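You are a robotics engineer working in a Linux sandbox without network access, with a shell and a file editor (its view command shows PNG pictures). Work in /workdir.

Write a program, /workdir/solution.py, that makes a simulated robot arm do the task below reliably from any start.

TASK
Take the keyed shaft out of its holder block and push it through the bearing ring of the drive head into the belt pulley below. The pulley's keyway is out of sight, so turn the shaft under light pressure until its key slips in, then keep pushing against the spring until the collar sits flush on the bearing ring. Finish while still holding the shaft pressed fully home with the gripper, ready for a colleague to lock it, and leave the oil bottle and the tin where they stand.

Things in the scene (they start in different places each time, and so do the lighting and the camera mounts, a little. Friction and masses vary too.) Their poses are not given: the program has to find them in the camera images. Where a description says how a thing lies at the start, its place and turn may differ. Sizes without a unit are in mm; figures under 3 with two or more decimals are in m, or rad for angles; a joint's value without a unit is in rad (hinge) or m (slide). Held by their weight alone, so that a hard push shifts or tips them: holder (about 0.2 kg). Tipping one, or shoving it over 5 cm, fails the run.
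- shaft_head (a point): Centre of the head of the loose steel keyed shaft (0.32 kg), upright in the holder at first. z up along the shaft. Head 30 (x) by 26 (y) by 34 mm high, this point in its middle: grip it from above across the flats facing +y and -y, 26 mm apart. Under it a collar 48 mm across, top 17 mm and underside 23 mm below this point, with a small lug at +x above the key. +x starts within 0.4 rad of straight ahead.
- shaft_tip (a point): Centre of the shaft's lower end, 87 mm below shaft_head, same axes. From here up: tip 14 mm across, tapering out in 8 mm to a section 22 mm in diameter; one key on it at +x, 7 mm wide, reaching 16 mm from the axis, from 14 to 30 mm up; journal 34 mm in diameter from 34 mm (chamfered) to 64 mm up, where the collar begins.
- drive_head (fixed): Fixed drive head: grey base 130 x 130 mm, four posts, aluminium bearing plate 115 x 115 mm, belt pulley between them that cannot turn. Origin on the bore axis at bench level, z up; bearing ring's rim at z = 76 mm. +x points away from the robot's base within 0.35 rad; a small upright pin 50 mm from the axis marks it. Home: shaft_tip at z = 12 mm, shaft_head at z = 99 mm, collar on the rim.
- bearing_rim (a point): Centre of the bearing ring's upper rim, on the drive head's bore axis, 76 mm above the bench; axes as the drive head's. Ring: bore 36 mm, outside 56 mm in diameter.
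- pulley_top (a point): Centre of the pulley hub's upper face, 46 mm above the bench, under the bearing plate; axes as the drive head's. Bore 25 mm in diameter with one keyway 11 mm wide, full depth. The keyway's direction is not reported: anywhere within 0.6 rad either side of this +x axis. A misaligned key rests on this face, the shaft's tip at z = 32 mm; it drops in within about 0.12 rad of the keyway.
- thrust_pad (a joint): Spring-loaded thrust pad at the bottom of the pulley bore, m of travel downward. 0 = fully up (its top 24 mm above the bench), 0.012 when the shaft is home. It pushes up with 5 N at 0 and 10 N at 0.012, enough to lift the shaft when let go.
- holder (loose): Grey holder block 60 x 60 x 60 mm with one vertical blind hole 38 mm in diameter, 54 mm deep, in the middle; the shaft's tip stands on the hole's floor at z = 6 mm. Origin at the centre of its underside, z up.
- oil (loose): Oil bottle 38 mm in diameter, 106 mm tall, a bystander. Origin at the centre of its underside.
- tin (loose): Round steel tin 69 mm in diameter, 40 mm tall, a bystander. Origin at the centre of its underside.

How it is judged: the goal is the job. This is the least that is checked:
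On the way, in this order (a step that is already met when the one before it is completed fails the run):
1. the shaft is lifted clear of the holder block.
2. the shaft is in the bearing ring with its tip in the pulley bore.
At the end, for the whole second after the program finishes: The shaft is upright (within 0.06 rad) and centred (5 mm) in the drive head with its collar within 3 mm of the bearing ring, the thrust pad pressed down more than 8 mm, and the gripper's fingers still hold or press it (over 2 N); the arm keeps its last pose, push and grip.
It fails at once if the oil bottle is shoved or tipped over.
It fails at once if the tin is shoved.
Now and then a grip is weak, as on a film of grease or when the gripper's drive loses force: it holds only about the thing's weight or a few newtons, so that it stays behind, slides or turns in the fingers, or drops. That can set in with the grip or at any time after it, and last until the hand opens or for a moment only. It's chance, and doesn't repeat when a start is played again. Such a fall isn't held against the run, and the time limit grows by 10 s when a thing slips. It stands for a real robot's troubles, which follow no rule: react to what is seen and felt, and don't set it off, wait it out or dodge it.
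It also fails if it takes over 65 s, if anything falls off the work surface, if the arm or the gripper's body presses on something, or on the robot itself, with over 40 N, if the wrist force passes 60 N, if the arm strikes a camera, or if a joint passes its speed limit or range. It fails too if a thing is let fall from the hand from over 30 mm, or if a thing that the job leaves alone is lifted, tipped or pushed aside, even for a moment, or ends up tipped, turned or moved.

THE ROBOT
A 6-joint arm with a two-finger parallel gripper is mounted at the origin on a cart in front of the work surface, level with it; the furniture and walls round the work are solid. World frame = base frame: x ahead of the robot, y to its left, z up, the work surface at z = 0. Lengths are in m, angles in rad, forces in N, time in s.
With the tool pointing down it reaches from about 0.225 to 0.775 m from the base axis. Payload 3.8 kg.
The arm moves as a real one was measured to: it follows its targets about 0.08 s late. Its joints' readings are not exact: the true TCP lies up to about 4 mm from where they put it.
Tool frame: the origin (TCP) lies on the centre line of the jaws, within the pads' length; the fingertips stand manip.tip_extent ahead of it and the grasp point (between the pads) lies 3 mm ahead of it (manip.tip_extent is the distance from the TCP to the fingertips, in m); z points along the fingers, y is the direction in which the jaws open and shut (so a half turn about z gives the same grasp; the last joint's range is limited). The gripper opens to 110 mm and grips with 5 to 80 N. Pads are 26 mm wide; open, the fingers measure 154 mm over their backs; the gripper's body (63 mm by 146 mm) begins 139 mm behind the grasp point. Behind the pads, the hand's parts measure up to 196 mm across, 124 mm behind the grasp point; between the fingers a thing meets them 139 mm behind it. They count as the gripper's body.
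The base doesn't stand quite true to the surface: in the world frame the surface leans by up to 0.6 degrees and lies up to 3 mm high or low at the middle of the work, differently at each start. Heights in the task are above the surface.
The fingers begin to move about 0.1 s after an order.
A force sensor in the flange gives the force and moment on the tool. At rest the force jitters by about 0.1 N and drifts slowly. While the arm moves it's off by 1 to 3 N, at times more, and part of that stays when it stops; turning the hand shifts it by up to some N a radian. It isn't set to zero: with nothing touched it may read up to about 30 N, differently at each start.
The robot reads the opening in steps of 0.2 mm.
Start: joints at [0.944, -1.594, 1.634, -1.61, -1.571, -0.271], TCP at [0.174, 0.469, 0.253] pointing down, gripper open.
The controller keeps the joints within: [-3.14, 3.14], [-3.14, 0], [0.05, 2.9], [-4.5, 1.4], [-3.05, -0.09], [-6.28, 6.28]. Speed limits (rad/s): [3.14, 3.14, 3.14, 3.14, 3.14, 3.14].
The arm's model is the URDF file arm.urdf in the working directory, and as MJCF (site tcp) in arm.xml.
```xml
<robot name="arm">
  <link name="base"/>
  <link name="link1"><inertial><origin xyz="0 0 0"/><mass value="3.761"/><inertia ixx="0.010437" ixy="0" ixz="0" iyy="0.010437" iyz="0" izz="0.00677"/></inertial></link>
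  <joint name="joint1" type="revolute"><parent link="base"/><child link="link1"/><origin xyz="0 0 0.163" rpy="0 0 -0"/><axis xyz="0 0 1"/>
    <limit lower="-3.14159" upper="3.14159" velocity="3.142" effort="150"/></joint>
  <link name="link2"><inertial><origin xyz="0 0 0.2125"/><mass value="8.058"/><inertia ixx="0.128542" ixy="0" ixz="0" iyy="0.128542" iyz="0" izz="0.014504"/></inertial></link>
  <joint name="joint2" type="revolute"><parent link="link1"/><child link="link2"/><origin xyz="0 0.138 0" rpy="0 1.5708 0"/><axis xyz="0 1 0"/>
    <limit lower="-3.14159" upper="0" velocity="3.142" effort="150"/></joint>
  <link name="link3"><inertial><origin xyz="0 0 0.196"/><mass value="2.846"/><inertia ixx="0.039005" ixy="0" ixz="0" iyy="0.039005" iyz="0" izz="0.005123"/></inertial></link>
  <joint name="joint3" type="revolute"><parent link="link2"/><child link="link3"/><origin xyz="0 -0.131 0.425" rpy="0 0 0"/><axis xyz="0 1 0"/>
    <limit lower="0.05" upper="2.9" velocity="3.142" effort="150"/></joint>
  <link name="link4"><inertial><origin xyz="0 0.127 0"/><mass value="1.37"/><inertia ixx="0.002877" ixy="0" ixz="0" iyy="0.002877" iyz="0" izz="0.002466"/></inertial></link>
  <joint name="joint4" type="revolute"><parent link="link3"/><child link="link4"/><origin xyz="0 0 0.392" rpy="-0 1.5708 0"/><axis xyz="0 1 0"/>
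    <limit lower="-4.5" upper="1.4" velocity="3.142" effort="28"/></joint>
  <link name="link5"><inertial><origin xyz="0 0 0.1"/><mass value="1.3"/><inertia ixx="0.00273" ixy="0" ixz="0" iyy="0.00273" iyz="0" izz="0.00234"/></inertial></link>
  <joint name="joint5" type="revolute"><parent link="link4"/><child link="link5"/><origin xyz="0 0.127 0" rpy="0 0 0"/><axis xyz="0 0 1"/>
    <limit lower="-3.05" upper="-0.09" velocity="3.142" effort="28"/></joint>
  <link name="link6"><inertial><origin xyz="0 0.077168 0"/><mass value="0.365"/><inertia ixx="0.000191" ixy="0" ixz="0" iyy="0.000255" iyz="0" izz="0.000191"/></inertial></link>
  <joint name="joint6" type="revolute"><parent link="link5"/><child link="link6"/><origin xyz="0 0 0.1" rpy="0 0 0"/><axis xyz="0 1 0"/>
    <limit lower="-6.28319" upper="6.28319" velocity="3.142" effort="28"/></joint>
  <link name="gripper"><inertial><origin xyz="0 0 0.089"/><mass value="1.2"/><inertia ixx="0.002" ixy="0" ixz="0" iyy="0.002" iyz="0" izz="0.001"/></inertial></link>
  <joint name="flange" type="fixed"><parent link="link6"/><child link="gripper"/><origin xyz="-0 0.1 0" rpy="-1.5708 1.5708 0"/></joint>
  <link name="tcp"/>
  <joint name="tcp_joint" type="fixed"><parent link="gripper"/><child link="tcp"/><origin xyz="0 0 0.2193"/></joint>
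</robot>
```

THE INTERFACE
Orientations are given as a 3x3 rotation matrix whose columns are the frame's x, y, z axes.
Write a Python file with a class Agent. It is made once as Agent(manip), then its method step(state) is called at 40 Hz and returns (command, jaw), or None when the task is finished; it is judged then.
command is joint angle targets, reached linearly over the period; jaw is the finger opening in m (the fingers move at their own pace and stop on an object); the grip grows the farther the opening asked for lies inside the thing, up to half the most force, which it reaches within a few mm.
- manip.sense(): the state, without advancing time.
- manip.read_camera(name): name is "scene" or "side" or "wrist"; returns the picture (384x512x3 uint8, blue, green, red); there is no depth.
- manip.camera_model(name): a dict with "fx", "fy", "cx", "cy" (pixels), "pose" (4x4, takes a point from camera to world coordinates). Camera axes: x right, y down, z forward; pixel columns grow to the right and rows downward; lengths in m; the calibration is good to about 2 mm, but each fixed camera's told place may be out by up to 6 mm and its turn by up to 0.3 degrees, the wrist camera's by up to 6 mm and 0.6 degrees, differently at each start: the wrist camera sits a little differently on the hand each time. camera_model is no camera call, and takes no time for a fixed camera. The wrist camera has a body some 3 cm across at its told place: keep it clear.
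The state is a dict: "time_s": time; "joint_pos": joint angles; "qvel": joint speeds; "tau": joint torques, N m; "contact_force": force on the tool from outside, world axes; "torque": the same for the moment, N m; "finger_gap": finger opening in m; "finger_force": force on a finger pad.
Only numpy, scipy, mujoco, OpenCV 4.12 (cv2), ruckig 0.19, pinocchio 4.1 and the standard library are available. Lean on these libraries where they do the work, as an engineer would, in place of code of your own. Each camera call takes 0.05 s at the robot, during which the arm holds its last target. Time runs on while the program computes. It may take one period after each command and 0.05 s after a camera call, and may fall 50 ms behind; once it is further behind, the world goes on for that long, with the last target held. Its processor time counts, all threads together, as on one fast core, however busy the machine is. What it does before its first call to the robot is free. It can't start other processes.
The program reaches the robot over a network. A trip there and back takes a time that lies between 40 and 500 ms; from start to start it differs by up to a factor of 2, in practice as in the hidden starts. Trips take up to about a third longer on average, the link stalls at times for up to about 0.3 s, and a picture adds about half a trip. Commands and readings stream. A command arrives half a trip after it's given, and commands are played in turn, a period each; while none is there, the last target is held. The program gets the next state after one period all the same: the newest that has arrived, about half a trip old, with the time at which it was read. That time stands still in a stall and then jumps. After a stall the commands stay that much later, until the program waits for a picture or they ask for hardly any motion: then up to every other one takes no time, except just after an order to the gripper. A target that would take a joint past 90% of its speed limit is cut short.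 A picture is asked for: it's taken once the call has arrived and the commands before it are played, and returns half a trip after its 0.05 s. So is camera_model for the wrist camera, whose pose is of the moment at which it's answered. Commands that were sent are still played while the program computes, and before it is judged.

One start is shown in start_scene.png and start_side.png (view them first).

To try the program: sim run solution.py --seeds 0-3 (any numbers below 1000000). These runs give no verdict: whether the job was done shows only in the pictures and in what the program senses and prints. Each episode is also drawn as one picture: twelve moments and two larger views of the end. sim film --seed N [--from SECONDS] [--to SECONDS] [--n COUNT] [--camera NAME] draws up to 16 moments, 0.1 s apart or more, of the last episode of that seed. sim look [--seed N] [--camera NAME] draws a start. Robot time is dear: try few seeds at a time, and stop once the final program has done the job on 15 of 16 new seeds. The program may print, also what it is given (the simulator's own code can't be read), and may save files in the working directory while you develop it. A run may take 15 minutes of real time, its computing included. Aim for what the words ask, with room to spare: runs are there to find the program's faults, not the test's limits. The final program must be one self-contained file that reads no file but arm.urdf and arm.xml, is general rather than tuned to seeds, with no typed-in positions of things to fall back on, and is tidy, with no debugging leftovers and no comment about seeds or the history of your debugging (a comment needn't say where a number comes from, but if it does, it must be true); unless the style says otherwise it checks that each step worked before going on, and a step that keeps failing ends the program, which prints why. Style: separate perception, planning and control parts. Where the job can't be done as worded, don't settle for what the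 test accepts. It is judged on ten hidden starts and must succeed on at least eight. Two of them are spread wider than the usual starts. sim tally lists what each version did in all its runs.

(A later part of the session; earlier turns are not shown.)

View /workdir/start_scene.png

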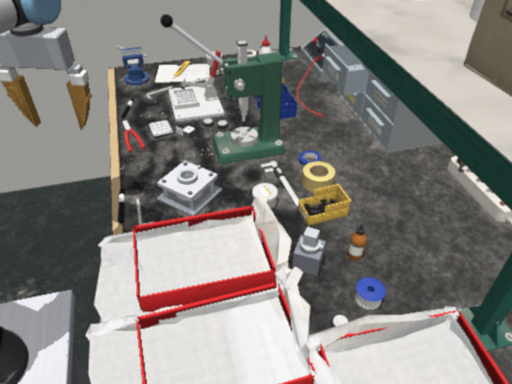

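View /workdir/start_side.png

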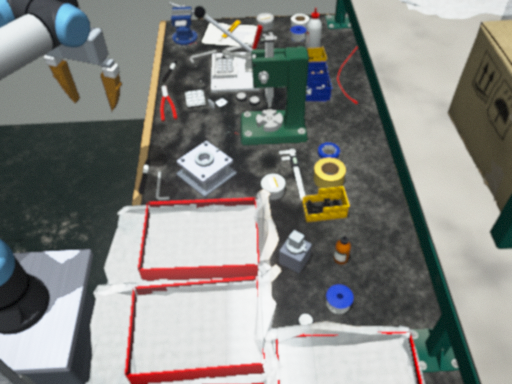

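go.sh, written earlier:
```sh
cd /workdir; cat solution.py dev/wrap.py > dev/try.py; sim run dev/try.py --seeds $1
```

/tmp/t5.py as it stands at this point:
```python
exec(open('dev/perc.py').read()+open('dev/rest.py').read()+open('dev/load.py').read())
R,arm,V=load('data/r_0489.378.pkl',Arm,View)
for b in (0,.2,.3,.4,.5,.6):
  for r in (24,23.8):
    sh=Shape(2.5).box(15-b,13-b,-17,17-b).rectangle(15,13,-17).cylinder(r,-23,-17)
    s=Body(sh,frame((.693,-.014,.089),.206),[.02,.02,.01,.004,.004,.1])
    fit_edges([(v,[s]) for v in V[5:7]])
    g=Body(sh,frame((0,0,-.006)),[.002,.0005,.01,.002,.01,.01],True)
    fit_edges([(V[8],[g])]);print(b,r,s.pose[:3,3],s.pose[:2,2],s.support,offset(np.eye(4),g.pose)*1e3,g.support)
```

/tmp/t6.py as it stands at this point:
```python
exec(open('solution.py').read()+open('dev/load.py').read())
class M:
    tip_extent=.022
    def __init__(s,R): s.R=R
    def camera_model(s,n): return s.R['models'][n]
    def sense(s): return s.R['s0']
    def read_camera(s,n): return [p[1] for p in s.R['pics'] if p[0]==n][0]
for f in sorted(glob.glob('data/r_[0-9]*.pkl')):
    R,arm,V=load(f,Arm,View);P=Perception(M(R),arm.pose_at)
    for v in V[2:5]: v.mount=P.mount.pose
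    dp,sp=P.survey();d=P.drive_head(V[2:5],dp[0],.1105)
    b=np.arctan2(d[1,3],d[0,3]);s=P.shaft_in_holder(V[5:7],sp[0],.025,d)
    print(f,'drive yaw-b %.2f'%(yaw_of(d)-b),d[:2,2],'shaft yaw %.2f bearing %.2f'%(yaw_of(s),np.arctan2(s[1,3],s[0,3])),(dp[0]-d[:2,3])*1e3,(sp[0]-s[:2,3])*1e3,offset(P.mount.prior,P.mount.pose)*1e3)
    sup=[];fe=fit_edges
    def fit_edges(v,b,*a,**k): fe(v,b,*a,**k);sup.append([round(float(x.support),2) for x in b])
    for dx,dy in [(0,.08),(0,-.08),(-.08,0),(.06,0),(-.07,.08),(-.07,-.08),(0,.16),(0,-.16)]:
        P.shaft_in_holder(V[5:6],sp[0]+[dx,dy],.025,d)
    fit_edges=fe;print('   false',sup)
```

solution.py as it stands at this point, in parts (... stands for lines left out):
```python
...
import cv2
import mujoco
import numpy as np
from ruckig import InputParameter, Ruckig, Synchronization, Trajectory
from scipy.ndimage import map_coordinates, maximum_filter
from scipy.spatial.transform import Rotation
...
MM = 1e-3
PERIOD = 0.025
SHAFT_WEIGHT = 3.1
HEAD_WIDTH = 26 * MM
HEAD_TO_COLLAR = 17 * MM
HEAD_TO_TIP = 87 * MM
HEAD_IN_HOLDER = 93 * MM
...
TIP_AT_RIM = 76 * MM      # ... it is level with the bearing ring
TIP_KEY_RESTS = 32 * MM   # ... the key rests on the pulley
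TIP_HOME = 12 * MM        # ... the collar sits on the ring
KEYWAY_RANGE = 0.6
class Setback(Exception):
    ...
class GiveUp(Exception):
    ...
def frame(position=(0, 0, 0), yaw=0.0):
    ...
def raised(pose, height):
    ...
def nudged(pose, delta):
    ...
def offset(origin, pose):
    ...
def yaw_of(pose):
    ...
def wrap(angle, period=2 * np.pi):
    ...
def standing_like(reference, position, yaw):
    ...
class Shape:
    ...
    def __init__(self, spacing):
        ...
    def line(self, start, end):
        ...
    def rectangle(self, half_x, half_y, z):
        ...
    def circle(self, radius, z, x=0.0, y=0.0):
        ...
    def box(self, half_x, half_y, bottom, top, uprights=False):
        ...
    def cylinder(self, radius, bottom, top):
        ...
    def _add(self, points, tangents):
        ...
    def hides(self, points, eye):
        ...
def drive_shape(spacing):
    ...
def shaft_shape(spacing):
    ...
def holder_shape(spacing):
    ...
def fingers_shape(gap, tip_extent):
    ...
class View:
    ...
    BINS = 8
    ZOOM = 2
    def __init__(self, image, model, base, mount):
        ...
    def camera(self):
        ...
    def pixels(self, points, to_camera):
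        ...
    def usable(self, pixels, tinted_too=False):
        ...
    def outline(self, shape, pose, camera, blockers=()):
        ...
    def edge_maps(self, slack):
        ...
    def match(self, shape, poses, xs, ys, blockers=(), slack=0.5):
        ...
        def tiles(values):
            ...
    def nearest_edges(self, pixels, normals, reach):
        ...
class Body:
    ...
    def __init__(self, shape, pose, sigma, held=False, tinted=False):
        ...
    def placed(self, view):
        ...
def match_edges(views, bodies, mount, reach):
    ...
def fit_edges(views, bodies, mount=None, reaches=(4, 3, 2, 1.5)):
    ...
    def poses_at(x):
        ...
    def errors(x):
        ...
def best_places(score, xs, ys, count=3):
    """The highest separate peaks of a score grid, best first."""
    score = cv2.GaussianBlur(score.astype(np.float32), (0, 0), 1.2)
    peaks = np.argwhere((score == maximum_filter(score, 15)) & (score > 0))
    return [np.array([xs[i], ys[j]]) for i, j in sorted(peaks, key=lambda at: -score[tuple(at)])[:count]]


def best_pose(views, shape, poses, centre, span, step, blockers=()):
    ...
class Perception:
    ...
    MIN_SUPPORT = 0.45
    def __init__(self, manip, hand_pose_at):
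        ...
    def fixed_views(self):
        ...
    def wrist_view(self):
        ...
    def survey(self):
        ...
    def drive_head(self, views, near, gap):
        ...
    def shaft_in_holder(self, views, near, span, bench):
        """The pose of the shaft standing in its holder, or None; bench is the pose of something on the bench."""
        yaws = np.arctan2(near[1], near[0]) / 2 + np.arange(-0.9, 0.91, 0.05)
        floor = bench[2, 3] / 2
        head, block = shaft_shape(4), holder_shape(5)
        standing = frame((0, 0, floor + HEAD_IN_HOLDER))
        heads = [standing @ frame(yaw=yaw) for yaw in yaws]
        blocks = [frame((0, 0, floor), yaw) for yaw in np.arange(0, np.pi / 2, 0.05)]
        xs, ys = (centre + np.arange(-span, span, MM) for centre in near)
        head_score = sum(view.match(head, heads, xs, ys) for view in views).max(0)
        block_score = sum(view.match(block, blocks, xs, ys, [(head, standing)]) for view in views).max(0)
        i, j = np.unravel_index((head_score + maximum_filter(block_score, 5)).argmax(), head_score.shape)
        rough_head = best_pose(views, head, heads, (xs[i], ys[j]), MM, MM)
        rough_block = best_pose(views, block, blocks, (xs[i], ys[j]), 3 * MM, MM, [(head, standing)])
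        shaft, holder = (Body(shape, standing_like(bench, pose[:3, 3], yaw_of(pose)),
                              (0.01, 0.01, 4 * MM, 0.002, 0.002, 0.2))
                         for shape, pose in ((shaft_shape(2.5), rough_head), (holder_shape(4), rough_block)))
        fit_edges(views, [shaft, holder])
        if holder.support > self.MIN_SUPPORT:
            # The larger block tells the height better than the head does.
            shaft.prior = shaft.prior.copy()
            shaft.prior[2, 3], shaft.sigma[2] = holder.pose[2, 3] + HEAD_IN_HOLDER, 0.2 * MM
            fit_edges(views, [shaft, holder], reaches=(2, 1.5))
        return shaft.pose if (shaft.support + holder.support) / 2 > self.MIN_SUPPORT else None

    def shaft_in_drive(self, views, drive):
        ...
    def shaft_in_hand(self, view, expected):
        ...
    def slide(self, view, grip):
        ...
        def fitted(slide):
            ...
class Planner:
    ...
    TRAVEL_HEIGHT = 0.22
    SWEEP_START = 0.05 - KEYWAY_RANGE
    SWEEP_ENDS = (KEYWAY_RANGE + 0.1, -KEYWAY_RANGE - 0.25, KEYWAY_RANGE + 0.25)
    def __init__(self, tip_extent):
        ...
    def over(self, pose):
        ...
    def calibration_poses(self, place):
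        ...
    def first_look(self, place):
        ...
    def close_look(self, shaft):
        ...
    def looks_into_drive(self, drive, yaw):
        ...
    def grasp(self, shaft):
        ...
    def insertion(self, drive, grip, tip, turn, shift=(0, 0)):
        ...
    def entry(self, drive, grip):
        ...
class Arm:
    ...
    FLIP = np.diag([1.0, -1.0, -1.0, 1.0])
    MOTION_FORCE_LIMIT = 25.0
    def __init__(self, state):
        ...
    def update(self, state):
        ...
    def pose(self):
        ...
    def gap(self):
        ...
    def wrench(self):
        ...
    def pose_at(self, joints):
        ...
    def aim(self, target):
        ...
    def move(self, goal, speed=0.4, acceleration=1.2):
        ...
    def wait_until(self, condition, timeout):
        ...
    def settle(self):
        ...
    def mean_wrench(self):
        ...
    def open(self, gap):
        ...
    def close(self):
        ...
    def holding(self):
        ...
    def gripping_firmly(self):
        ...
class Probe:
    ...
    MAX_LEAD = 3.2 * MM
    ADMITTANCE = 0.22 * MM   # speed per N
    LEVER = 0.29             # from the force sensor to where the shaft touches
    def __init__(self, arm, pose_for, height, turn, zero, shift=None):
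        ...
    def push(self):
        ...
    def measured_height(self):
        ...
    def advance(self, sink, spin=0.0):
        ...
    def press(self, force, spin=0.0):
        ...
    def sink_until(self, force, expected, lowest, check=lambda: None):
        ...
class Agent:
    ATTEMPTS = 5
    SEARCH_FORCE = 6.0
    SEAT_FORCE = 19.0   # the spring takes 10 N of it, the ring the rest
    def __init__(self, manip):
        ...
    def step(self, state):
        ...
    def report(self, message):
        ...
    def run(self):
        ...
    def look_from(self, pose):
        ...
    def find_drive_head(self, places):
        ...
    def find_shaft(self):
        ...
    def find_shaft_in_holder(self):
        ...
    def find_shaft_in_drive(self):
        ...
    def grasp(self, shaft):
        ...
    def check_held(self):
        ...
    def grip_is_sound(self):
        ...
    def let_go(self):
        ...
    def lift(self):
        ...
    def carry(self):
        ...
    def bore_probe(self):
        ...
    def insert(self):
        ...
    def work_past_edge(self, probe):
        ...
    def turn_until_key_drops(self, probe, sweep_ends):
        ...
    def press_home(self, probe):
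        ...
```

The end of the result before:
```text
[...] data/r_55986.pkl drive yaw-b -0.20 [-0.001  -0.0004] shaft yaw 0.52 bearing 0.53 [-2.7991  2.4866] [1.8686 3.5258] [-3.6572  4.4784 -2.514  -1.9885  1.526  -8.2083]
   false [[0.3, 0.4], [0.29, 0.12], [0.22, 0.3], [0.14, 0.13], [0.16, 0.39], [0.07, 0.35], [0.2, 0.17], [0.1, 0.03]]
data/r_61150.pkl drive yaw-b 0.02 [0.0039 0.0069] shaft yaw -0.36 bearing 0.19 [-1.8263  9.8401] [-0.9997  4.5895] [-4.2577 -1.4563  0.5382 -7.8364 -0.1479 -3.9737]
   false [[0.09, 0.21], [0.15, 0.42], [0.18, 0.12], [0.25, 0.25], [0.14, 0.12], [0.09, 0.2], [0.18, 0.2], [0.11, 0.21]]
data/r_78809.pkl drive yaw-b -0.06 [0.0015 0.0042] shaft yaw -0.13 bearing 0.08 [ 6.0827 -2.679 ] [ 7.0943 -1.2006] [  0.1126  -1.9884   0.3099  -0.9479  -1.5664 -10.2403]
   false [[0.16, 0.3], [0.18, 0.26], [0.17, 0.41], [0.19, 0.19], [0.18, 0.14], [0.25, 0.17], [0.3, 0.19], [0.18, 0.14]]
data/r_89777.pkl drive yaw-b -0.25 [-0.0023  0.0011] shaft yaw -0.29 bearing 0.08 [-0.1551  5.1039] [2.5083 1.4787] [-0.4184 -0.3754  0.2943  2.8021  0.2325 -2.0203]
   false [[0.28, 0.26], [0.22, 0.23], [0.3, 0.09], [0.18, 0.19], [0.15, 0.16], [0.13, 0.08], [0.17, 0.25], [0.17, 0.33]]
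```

```bash
cd /workdir; cat > /tmp/e.py <<'E'
exec(open('dev/ed.py').read())
rep("return shaft.pose if (shaft.support + holder.support) / 2 > self.MIN_SUPPORT else None","""# The block may be half hidden, so a clear shaft is enough.
        return shaft.pose if max(shaft.support, (shaft.support + holder.support) / 2) > self.MIN_SUPPORT else None""")
save()
E
python /tmp/e.py
cat > dev/snap.py <<'E'
import pickle
class Agent:
    def __init__(s,m):
        M={n:m.camera_model(n) for n in ('scene','side')};P={n:m.read_camera(n) for n in M}
        i='%05d' % (abs(M['side']['pose'].sum()) * 1e7 % 1e5);print('id',i);pickle.dump((M,P),open('data/s_%s.pkl'%i,'wb'))
    def step(s,st): return None
E
sim run dev/snap.py --seeds 100-131 | grep -E '^seed.*ran|id ' | paste - - | awk '{print $2,$NF}' > data/ids.txt
cat > /tmp/t7.py <<'E'
exec(open('solution.py').read()+open('dev/load.py').read())
bp=best_places;log=[]
def best_places(score,xs,ys,count=3):
    r=bp(score,xs,ys,count);log.append([float(score[np.argmin(abs(xs-p[0])),np.argmin(abs(ys-p[1]))]) for p in r]);return r
ims=[]
for l in open('data/ids.txt'):
    seed,i=l.split();M,P=pickle.load(open('data/s_%s.pkl'%i,'rb'))
    E=Perception.__new__(Perception);V=[View(P[n],M[n],np.eye(4),M[n]['pose']) for n in M];E.fixed_views=lambda:V
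    log.clear();d,s=E.survey();print(seed,d[0],np.round(log[0],2),s[0],np.round(log[1],2),'r %.3f'%np.hypot(*s[0]))
    im=P['side'].copy()
    for p,z in((d[0],.076),(s[0],.1)): cv2.circle(im,V[1].pixels(np.array([[*p,z]]),np.linalg.inv(V[1].camera))[0].astype(int).tolist(),18,(0,255,0))
    im=im[110:350,150:380].copy();cv2.putText(im,seed,(5,230),0,.6,(255,0,0),2);ims.append(im)
sheet(ims,8)
E
python /tmp/t7.py
```

View /tmp/a.png

```text
100: [0.42 0.5 ] [1.01 0.49 0.46] [0.684 0.08 ] [1.57 1.03 1.01] r 0.689
101: [0.516 0.424] [0.91 0.5  0.49] [ 0.7   -0.024] [1.65 1.08 0.95] r 0.700
102: [0.444 0.496] [0.88 0.46 0.45] [0.688 0.024] [1.42 1.1  1.07] r 0.688
103: [0.452 0.396] [0.86 0.46 0.44] [0.7   0.068] [1.68 0.99 0.95] r 0.703
104: [0.472 0.384] [0.99 0.5  0.46] [0.684 0.156] [1.84 0.99 0.94] r 0.702
105: [0.512 0.428] [1.01 0.47 0.46] [0.712 0.016] [1.75 1.06 1.04] r 0.712
106: [0.444 0.448] [0.92 0.52 0.48] [0.676 0.092] [1.41 1.12 0.96] r 0.682
107: [0.424 0.468] [0.98 0.51 0.49] [0.66  0.104] [1.36 1.06 0.99] r 0.668
108: [0.428 0.504] [0.88 0.49 0.4 ] [0.68  0.124] [1.44 1.04 0.91] r 0.691
109: [0.48 0.42] [0.92 0.51 0.49] [0.68 0.14] [1.45 0.97 0.94] r 0.694
110: [0.528 0.396] [0.98 0.44 0.43] [0.672 0.196] [1.36 1.06 1.01] r 0.700
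111: [0.388 0.436] [0.87 0.46 0.44] [0.68  0.088] [1.26 1.04 1.01] r 0.686
112: [0.42  0.504] [0.98 0.48 0.44] [0.68  0.124] [1.59 1.1  1.02] r 0.691
113: [0.436 0.448] [0.94 0.51 0.49] [0.68  0.128] [1.41 1.09 0.91] r 0.692
114: [0.5   0.452] [0.94 0.48 0.47] [ 0.676 -0.048] [1.73 0.9  0.9 ] r 0.678
115: [0.496 0.436] [0.93 0.49 0.41] [0.7   0.112] [1.66 0.94 0.9 ] r 0.709
116: [0.5   0.404] [1.02 0.48 0.46] [0.668 0.224] [1.47 1.08 1.01] r 0.705
117: [0.452 0.492] [0.69 0.44 0.38] [0.704 0.04 ] [1.82 0.95 1.02] r 0.705
118: [0.464 0.436] [1.   0.41 0.39] [0.68  0.144] [1.45 0.91 0.93] r 0.695
119: [0.424 0.412] [0.89 0.51 0.42] [0.692 0.128] [1.72 0.95 0.9 ] r 0.704
120: [0.468 0.416] [0.98 0.49 0.47] [0.668 0.224] [1.43 0.98 0.97] r 0.705
121: [0.508 0.42 ] [1.02 0.49 0.45] [0.676 0.08 ] [1.39 1.07 1.  ] r 0.681
122: [0.548 0.376] [1.08 0.45 0.46] [0.676 0.16 ] [1.57 0.98 0.95] r 0.695
123: [0.44  0.432] [0.96 0.47 0.44] [0.688 0.08 ] [1.43 1.11 1.02] r 0.693
124: [0.428 0.452] [0.96 0.5  0.45] [0.676 0.096] [1.67 1.02 0.99] r 0.683
125: [0.4   0.436] [0.97 0.43 0.44] [ 0.704 -0.048] [1.57 0.96 0.94] r 0.706
126: [0.504 0.448] [0.94 0.51 0.45] [0.708 0.008] [1.57 0.94 0.92] r 0.708
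127: [0.376 0.412] [1.   0.47 0.44] [0.676 0.112] [1.39 0.93 0.94] r 0.685
128: [0.38  0.424] [0.93 0.47 0.47] [0.68  0.028] [1.49 1.   0.96] r 0.681
129: [0.436 0.412] [0.99 0.47 0.43] [0.664 0.14 ] [1.5  0.98 0.99] r 0.679
130: [0.432 0.444] [0.91 0.45 0.5 ] [0.688 0.032] [1.77 0.96 0.96] r 0.689
131: [0.388 0.408] [1.   0.48 0.46] [0.672 0.192] [1.51 1.04 0.96] r 0.699
```

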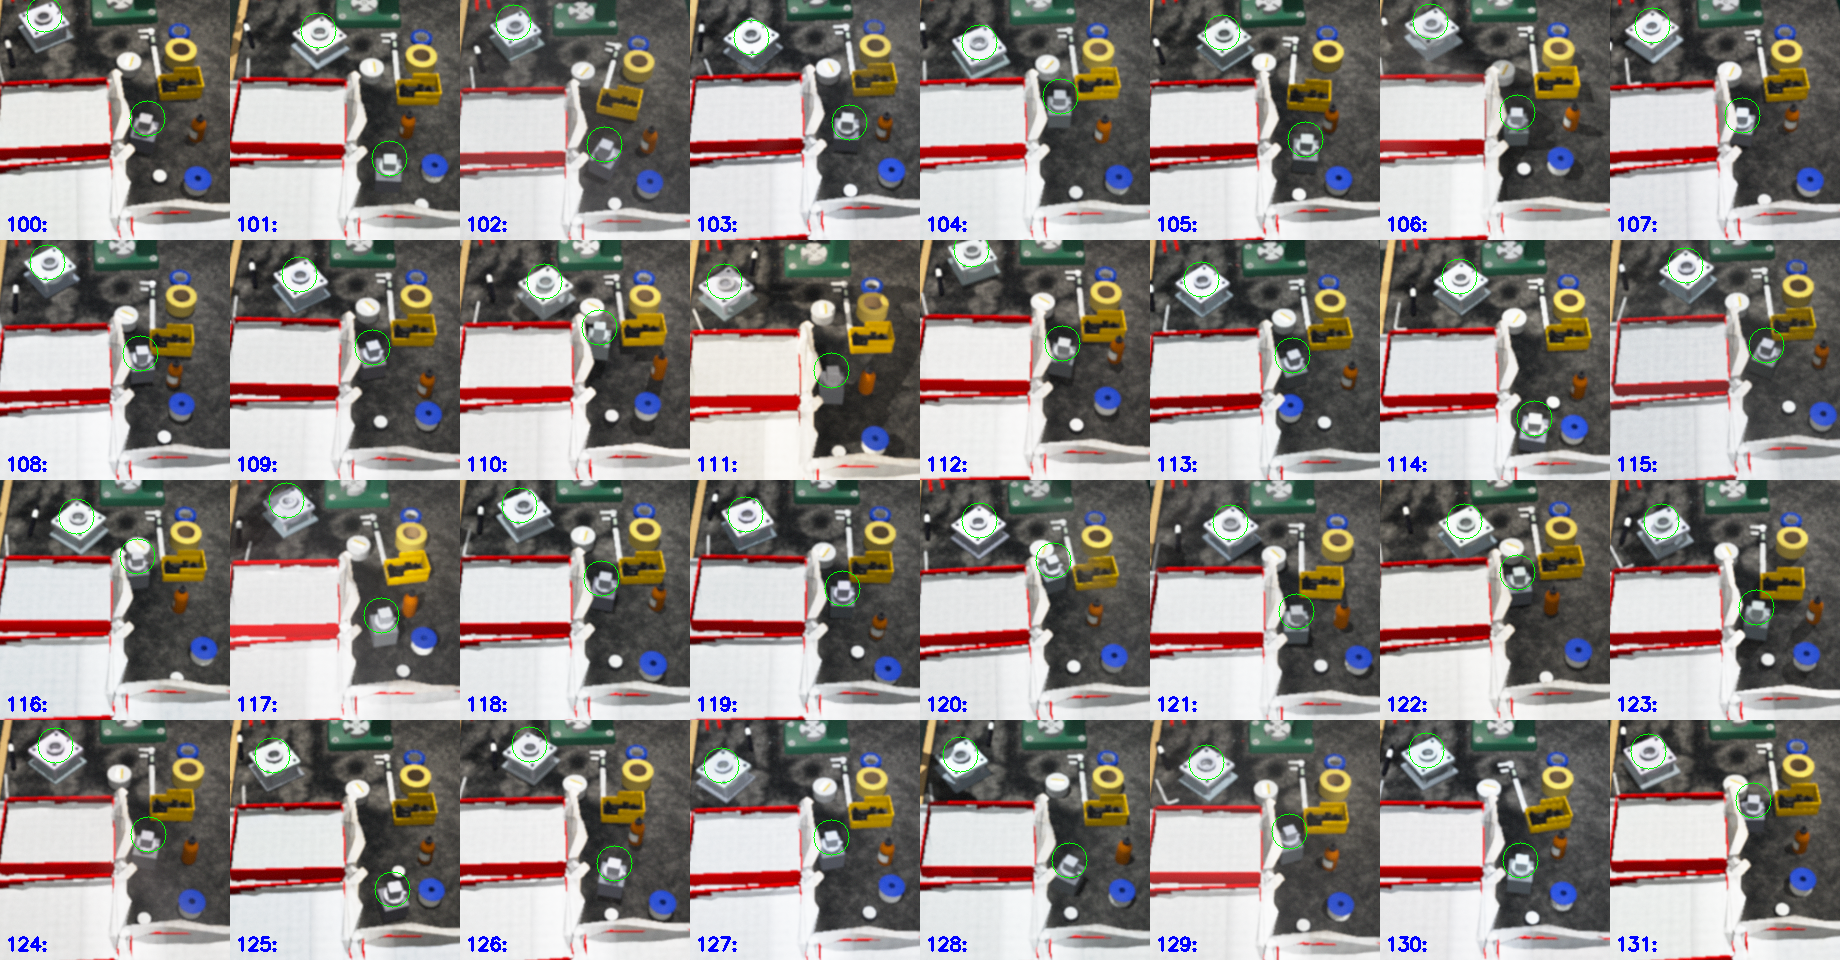

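```bash
cd /workdir; cat > /tmp/e.py <<'E'
exec(open('dev/ed.py').read())
rep('''    """The highest separate peaks of a score grid, best first."""''','''    """The highest peak of a score grid, followed by those that come close to it."""''')
rep("(score > 0))","(score >= 0.75 * score.max()))")
save()
E
python /tmp/e.py; bash dev/go.sh 111,117,107,116,110,112
```

```text
seed 111: ran (31.71 s, 2.18 s of it while the program computed)
  peaks (forces smoothed over 0.04 s; joint_speed as a share of its limit): {'wrist_N': 18.73, 'joint_speed': 0.57}
  printed:
    id 80437
      6.3 s  drive head at [ 0.3856  0.4302 -0.0009] [[0.84], [0.84, 0.75]]
     10.2 s  shaft in the holder at [0.6744 0.0825 0.0944] [[0.83, 0.58], [0.75, 0.58], [0.82, 0.59], [0.73, 0.59]]
     14.0 s  gripped; the collar was felt -0.7 mm from where it was seen [[0.85]]
     22.4 s  contact with the tip at 33.3 mm [[0.86], [0.81]]
     27.5 s  key in the keyway at +0.52 rad []
     30.1 s  done: the shaft is held home, tip at 12.9 mm, pressing with 18.2 N [[0.81]]
seed 117: ran (30.89 s, 2.15 s of it while the program computed)
  peaks (forces smoothed over 0.04 s; joint_speed as a share of its limit): {'wrist_N': 18.18, 'joint_speed': 0.57}
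  printed:
    id 03072
      6.4 s  drive head at [ 0.451   0.4854 -0.    ] [[0.83], [0.82, 0.69]]
     10.4 s  shaft in the holder at [0.7049 0.041  0.0916] [[0.86, 0.98], [0.83, 0.98], [0.84, 0.97], [0.81, 0.97]]
     14.3 s  gripped; the collar was felt -1.0 mm from where it was seen [[0.82]]
     22.9 s  contact with the tip at 33.7 mm [[0.75], [0.73]]
     25.9 s  key in the keyway at -0.15 rad []
     29.3 s  done: the shaft is held home, tip at 13.4 mm, pressing with 18.2 N [[0.39]]
seed 107: ran (43.77 s, 2.45 s of it while the program computed)
  peaks (forces smoothed over 0.04 s; joint_speed as a share of its limit): {'wrist_N': 20.32, 'joint_speed': 0.57}
  printed:
    id 93397
      6.8 s  drive head at [ 0.4218  0.4732 -0.003 ] [[0.84], [0.81, 0.74]]
     10.8 s  shaft in the holder at [0.658  0.1077 0.0925] [[0.63, 0.47], [0.49, 0.47], [0.65, 0.49], [0.48, 0.49]]
     15.1 s  gripped; the collar was felt -1.7 mm from where it was seen [[0.4]]
     23.8 s  contact with the tip at 33.4 mm [[0.46], [0.7]]
     28.9 s  key in the keyway at +0.55 rad []
     31.4 s  the shaft has slid 5 mm in the fingers [[0.28]]
     32.3 s  setback: not held firmly home: tip at 13.0 mm, pressing with 18.2 N []
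     34.9 s  shaft in the drive head at [0.4235 0.4744 0.1068] [[0.65]]
     39.6 s  gripped; the collar was felt -3.0 mm from where it was seen [[0.61]]
     39.6 s  key in the keyway at +0.53 rad []
     42.1 s  done: the shaft is held home, tip at 12.2 mm, pressing with 17.4 N [[0.59]]
seed 116: ran (29.8 s, 2.17 s of it while the program computed)
  peaks (forces smoothed over 0.04 s; joint_speed as a share of its limit): {'wrist_N': 17.9, 'joint_speed': 0.57}
  printed:
    id 22891
      6.7 s  drive head at [ 0.5006  0.4008 -0.0002] [[0.87], [0.86, 0.77]]
      9.9 s  shaft in the holder at [0.6641 0.2194 0.0944] [[0.79, 0.6], [0.67, 0.61], [0.78, 0.62], [0.65, 0.62]]
     13.7 s  gripped; the collar was felt -0.8 mm from where it was seen [[0.59]]
     21.5 s  contact with the tip at 33.4 mm [[0.92], [0.81]]
     24.8 s  key in the keyway at -0.00 rad []
     28.2 s  done: the shaft is held home, tip at 13.1 mm, pressing with 18.7 N [[0.72]]
seed 110: ran (30.5 s, 2.12 s of it while the program computed)
  peaks (forces smoothed over 0.04 s; joint_speed as a share of its limit): {'wrist_N': 17.59, 'joint_speed': 0.57}
  printed:
    id 77670
      6.3 s  drive head at [ 0.5253  0.4033 -0.0024] [[0.82], [0.82, 0.76]]
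      9.7 s  shaft in the holder at [0.6678 0.1993 0.0933] [[0.82, 0.68], [0.77, 0.68], [0.79, 0.69], [0.75, 0.69]]
     13.6 s  gripped; the collar was felt -1.4 mm from where it was seen [[0.62]]
     21.6 s  contact with the tip at 33.2 mm [[0.89], [0.76]]
     25.5 s  key in the keyway at +0.20 rad []
     28.9 s  done: the shaft is held home, tip at 12.9 mm, pressing with 18.2 N [[0.58]]
seed 112: ran (31.35 s, 2.08 s of it while the program computed)
  peaks (forces smoothed over 0.04 s; joint_speed as a share of its limit): {'wrist_N': 17.7, 'joint_speed': 0.57}
  printed:
    id 45046
      6.5 s  drive head at [ 0.4168  0.5129 -0.0071] [[0.85], [0.85, 0.78]]
     10.5 s  shaft in the holder at [0.6771 0.1284 0.0908] [[0.79, 0.6], [0.8, 0.6], [0.82, 0.64], [0.72, 0.64]]
     14.6 s  gripped; the collar was felt -1.4 mm from where it was seen [[0.67]]
     23.9 s  contact with the tip at 32.8 mm [[0.79], [0.65]]
     26.0 s  key in the keyway at -0.33 rad []
     29.4 s  done: the shaft is held home, tip at 12.6 mm, pressing with 18.4 N [[0.46]]
seed 107 drawn, picture: /workdir/pics/film_51_107.png
seed 110 drawn, picture: /workdir/pics/film_51_110.png
seed 111 drawn, picture: /workdir/pics/film_51_111.png
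seed 112 drawn, picture: /workdir/pics/film_51_112.png
seed 116 drawn, picture: /workdir/pics/film_51_116.png
seed 117 drawn, picture: /workdir/pics/film_51_117.png
6 run
```

```bash
cd /workdir; cat > /tmp/t8.py <<'E'
exec(open('solution.py').read()+open('dev/load.py').read())
ims=[]
for f in sorted(glob.glob('data/r_[0-9]*.pkl')):
    R,arm,V=load(f,Arm,View);P=Perception.__new__(Perception);grip=None;out=[]
    for v in V:
        if v.st['finger_gap']>.03: grip=None;continue
        if grip is None:
            grip=P.shaft_in_hand(v,frame((0,0,-.005)));out.append('| x%.1f'%(grip[0,3]*1e3))
        else:
            def fitted(slide):
                shaft = Body(shaft_shape(2.5), raised(grip, -slide), (0.05 * MM, 0.05 * MM, MM, 1e-4, 1e-4, 1e-4), True)
                fit_edges([v], [shaft], reaches=(2, 1.5));return shaft
            F=[fitted(s) for s in np.arange(0,28,2)*MM];alt=max([x for x in F if grip[2,3]-x.pose[2,3]>2.5*MM],key=lambda x:x.support)
            out.append('%.2f/%.2f@%.0f'%(F[0].support,alt.support,(grip[2,3]-alt.pose[2,3])*1e3))
        if f[-9:-4] in('93397','55986'): ims.append(draw(v,[Body(shaft_shape(2.5),grip,[1]*6,True)],55,390))
    print(f,*out)
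sheet(ims,4)
E
python /tmp/t8.py
```

View /tmp/a.png

```text
data/r_03072.pkl | x0.0 0.75/0.23@12 0.73/0.17@10 0.39/0.35@4
data/r_22891.pkl | x0.1 0.92/0.25@8 0.81/0.41@8 0.72/0.42@8
data/r_25175.pkl | x0.1 0.80/0.30@10 0.74/0.31@8 0.71/0.42@7
data/r_39706.pkl | x-0.1 0.70/0.28@12 0.80/0.36@8 0.85/0.44@7
data/r_45046.pkl | x0.1 0.79/0.23@12 0.65/0.30@8 0.46/0.42@5
data/r_55986.pkl | x0.3 0.10/0.81@22 | x0.3 0.91/0.31@8 0.65/0.36@9 0.78/0.45@7
data/r_61150.pkl | x0.1 0.91/0.34@10 0.52/0.33@6 0.39/0.43@4
data/r_77670.pkl | x0.2 0.89/0.23@11 0.76/0.32@7 0.58/0.43@7
data/r_78809.pkl | x-0.0 0.76/0.24@8 0.67/0.35@7 0.56/0.44@5
data/r_80437.pkl | x-0.0 0.86/0.18@12 0.81/0.26@8 0.81/0.32@6
data/r_89777.pkl | x-0.2 0.90/0.19@10 0.67/0.36@6 0.56/0.36@5
data/r_93397.pkl | x0.2 0.46/0.37@4 0.70/0.35@4 0.28/0.47@5 | x-0.3 0.59/0.48@9
```

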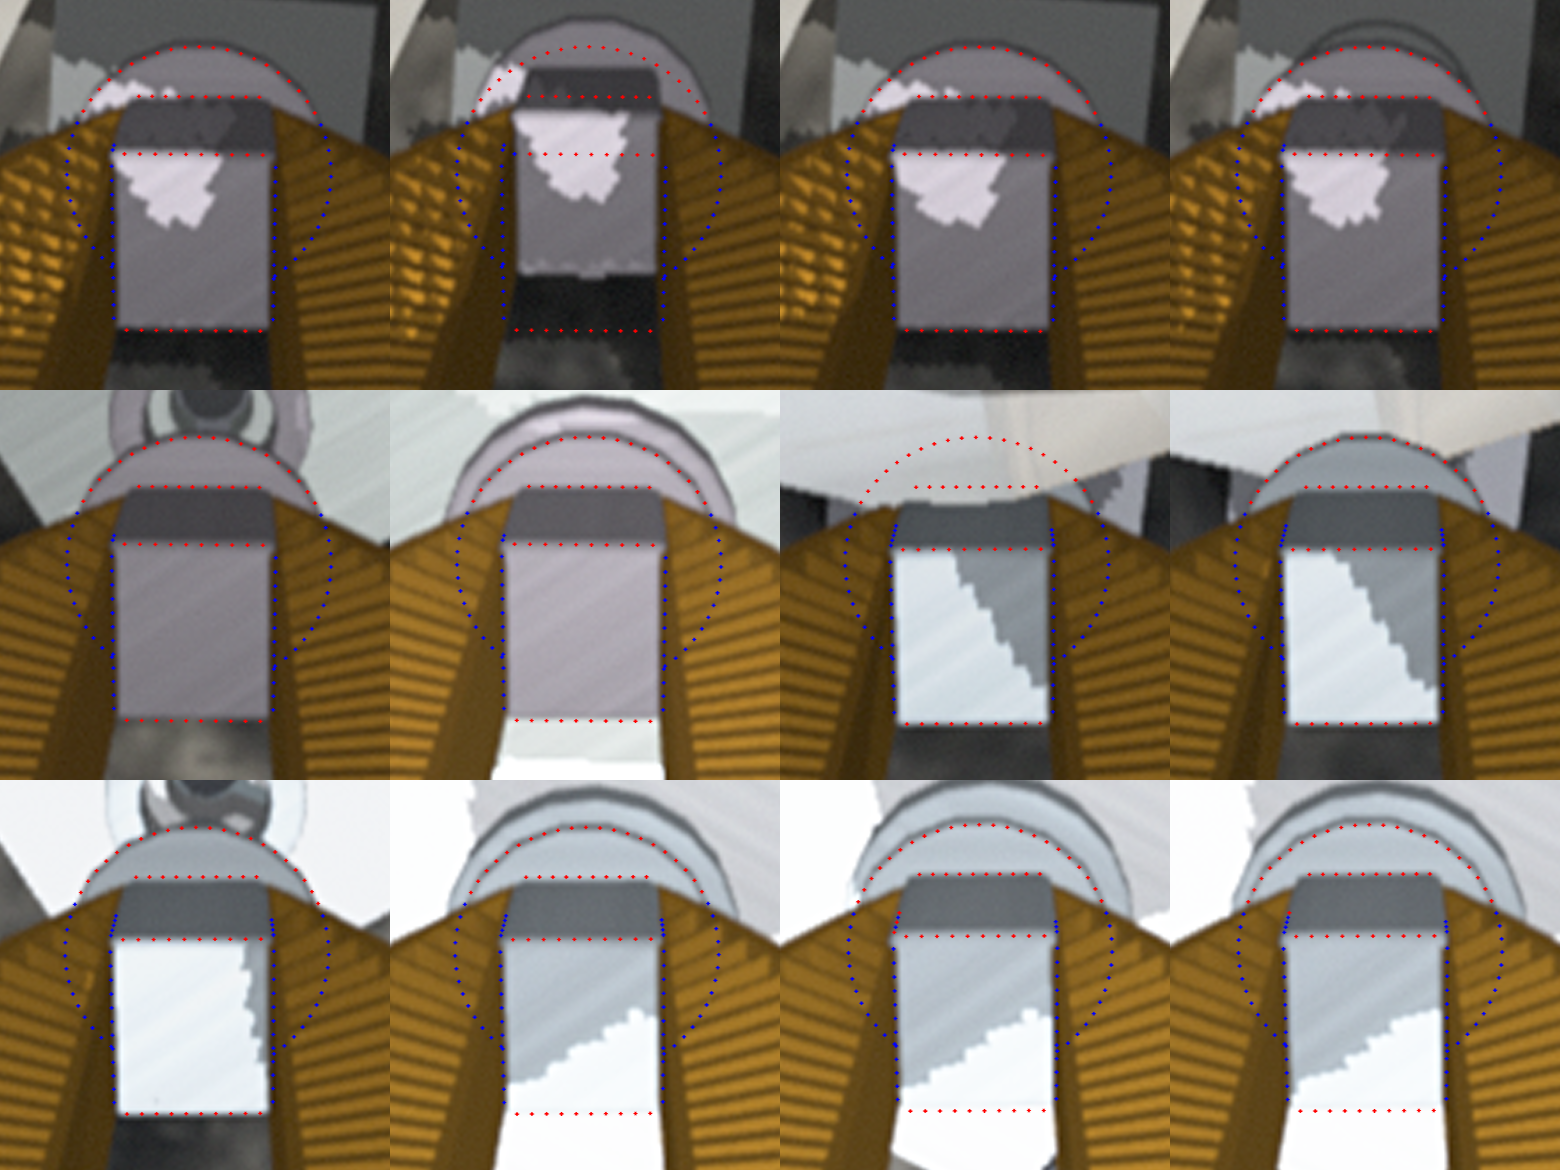

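```bash
cd /workdir; cat > /tmp/t9.py <<'E'
exec(open('solution.py').read()+open('dev/load.py').read())
for f in sorted(glob.glob('data/r_[0-9]*.pkl')):
    R,arm,V=load(f,Arm,View);L=R['log']
    z=np.array([arm.pose_at(l[0]['joint_pos'])[2,3] for l in L]);F=np.array([l[0]['contact_force'][2] for l in L]);t=np.array([l[0]['time_s'] for l in L]);g=np.array([l[0]['finger_gap'] for l in L])
    h=(z-z[-1])*1e3+12;late=(t>t[np.where(z>.21)[0][-1]])&(g<.03)
    a=F[late&(abs(h-68)<2)].mean();dt=np.diff(t)
    print(f,'bias free %.1f (max %.1f), in keyway %.1f'%(F[late&(h>38)&(h<60)].mean()-a,abs(F[late&(h>38)&(h<60)]-a).max(),F[late&(h>26)&(h<29)].mean()-a),'stale',(dt==0).sum(),'Fz range',F[g>.05].min().round(1),F[g>.05].max().round(1))
E
python /tmp/t9.py
```

```text
data/r_03072.pkl bias free 0.3 (max 1.0), in keyway 0.2 stale 4 Fz range -6.4 -1.4
data/r_22891.pkl bias free 0.1 (max 0.6), in keyway 0.3 stale 10 Fz range -5.5 -0.1
data/r_25175.pkl bias free 0.1 (max 1.1), in keyway -0.2 stale 20 Fz range -1.7 3.1
data/r_39706.pkl bias free 0.0 (max 0.6), in keyway 1.2 stale 11 Fz range -4.8 0.3
data/r_45046.pkl bias free 0.1 (max 0.8), in keyway -0.2 stale 23 Fz range -7.5 -2.8
data/r_55986.pkl bias free -0.1 (max 0.8), in keyway -0.1 stale 9 Fz range -4.2 0.9
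data/r_61150.pkl bias free 0.1 (max 0.7), in keyway 0.7 stale 9 Fz range -6.9 -2.3
data/r_77670.pkl bias free 0.2 (max 1.0), in keyway 0.5 stale 19 Fz range -4.0 1.0
data/r_78809.pkl bias free -0.4 (max 1.0), in keyway -0.5 stale 29 Fz range 2.0 7.8
data/r_80437.pkl bias free -0.1 (max 1.0), in keyway 0.5 stale 18 Fz range -2.7 3.3
data/r_89777.pkl bias free 0.4 (max 1.1), in keyway 0.2 stale 16 Fz range -1.7 2.5
data/r_93397.pkl bias free -0.2 (max 1.0), in keyway -0.1 stale 8 Fz range -1.0 4.0
```

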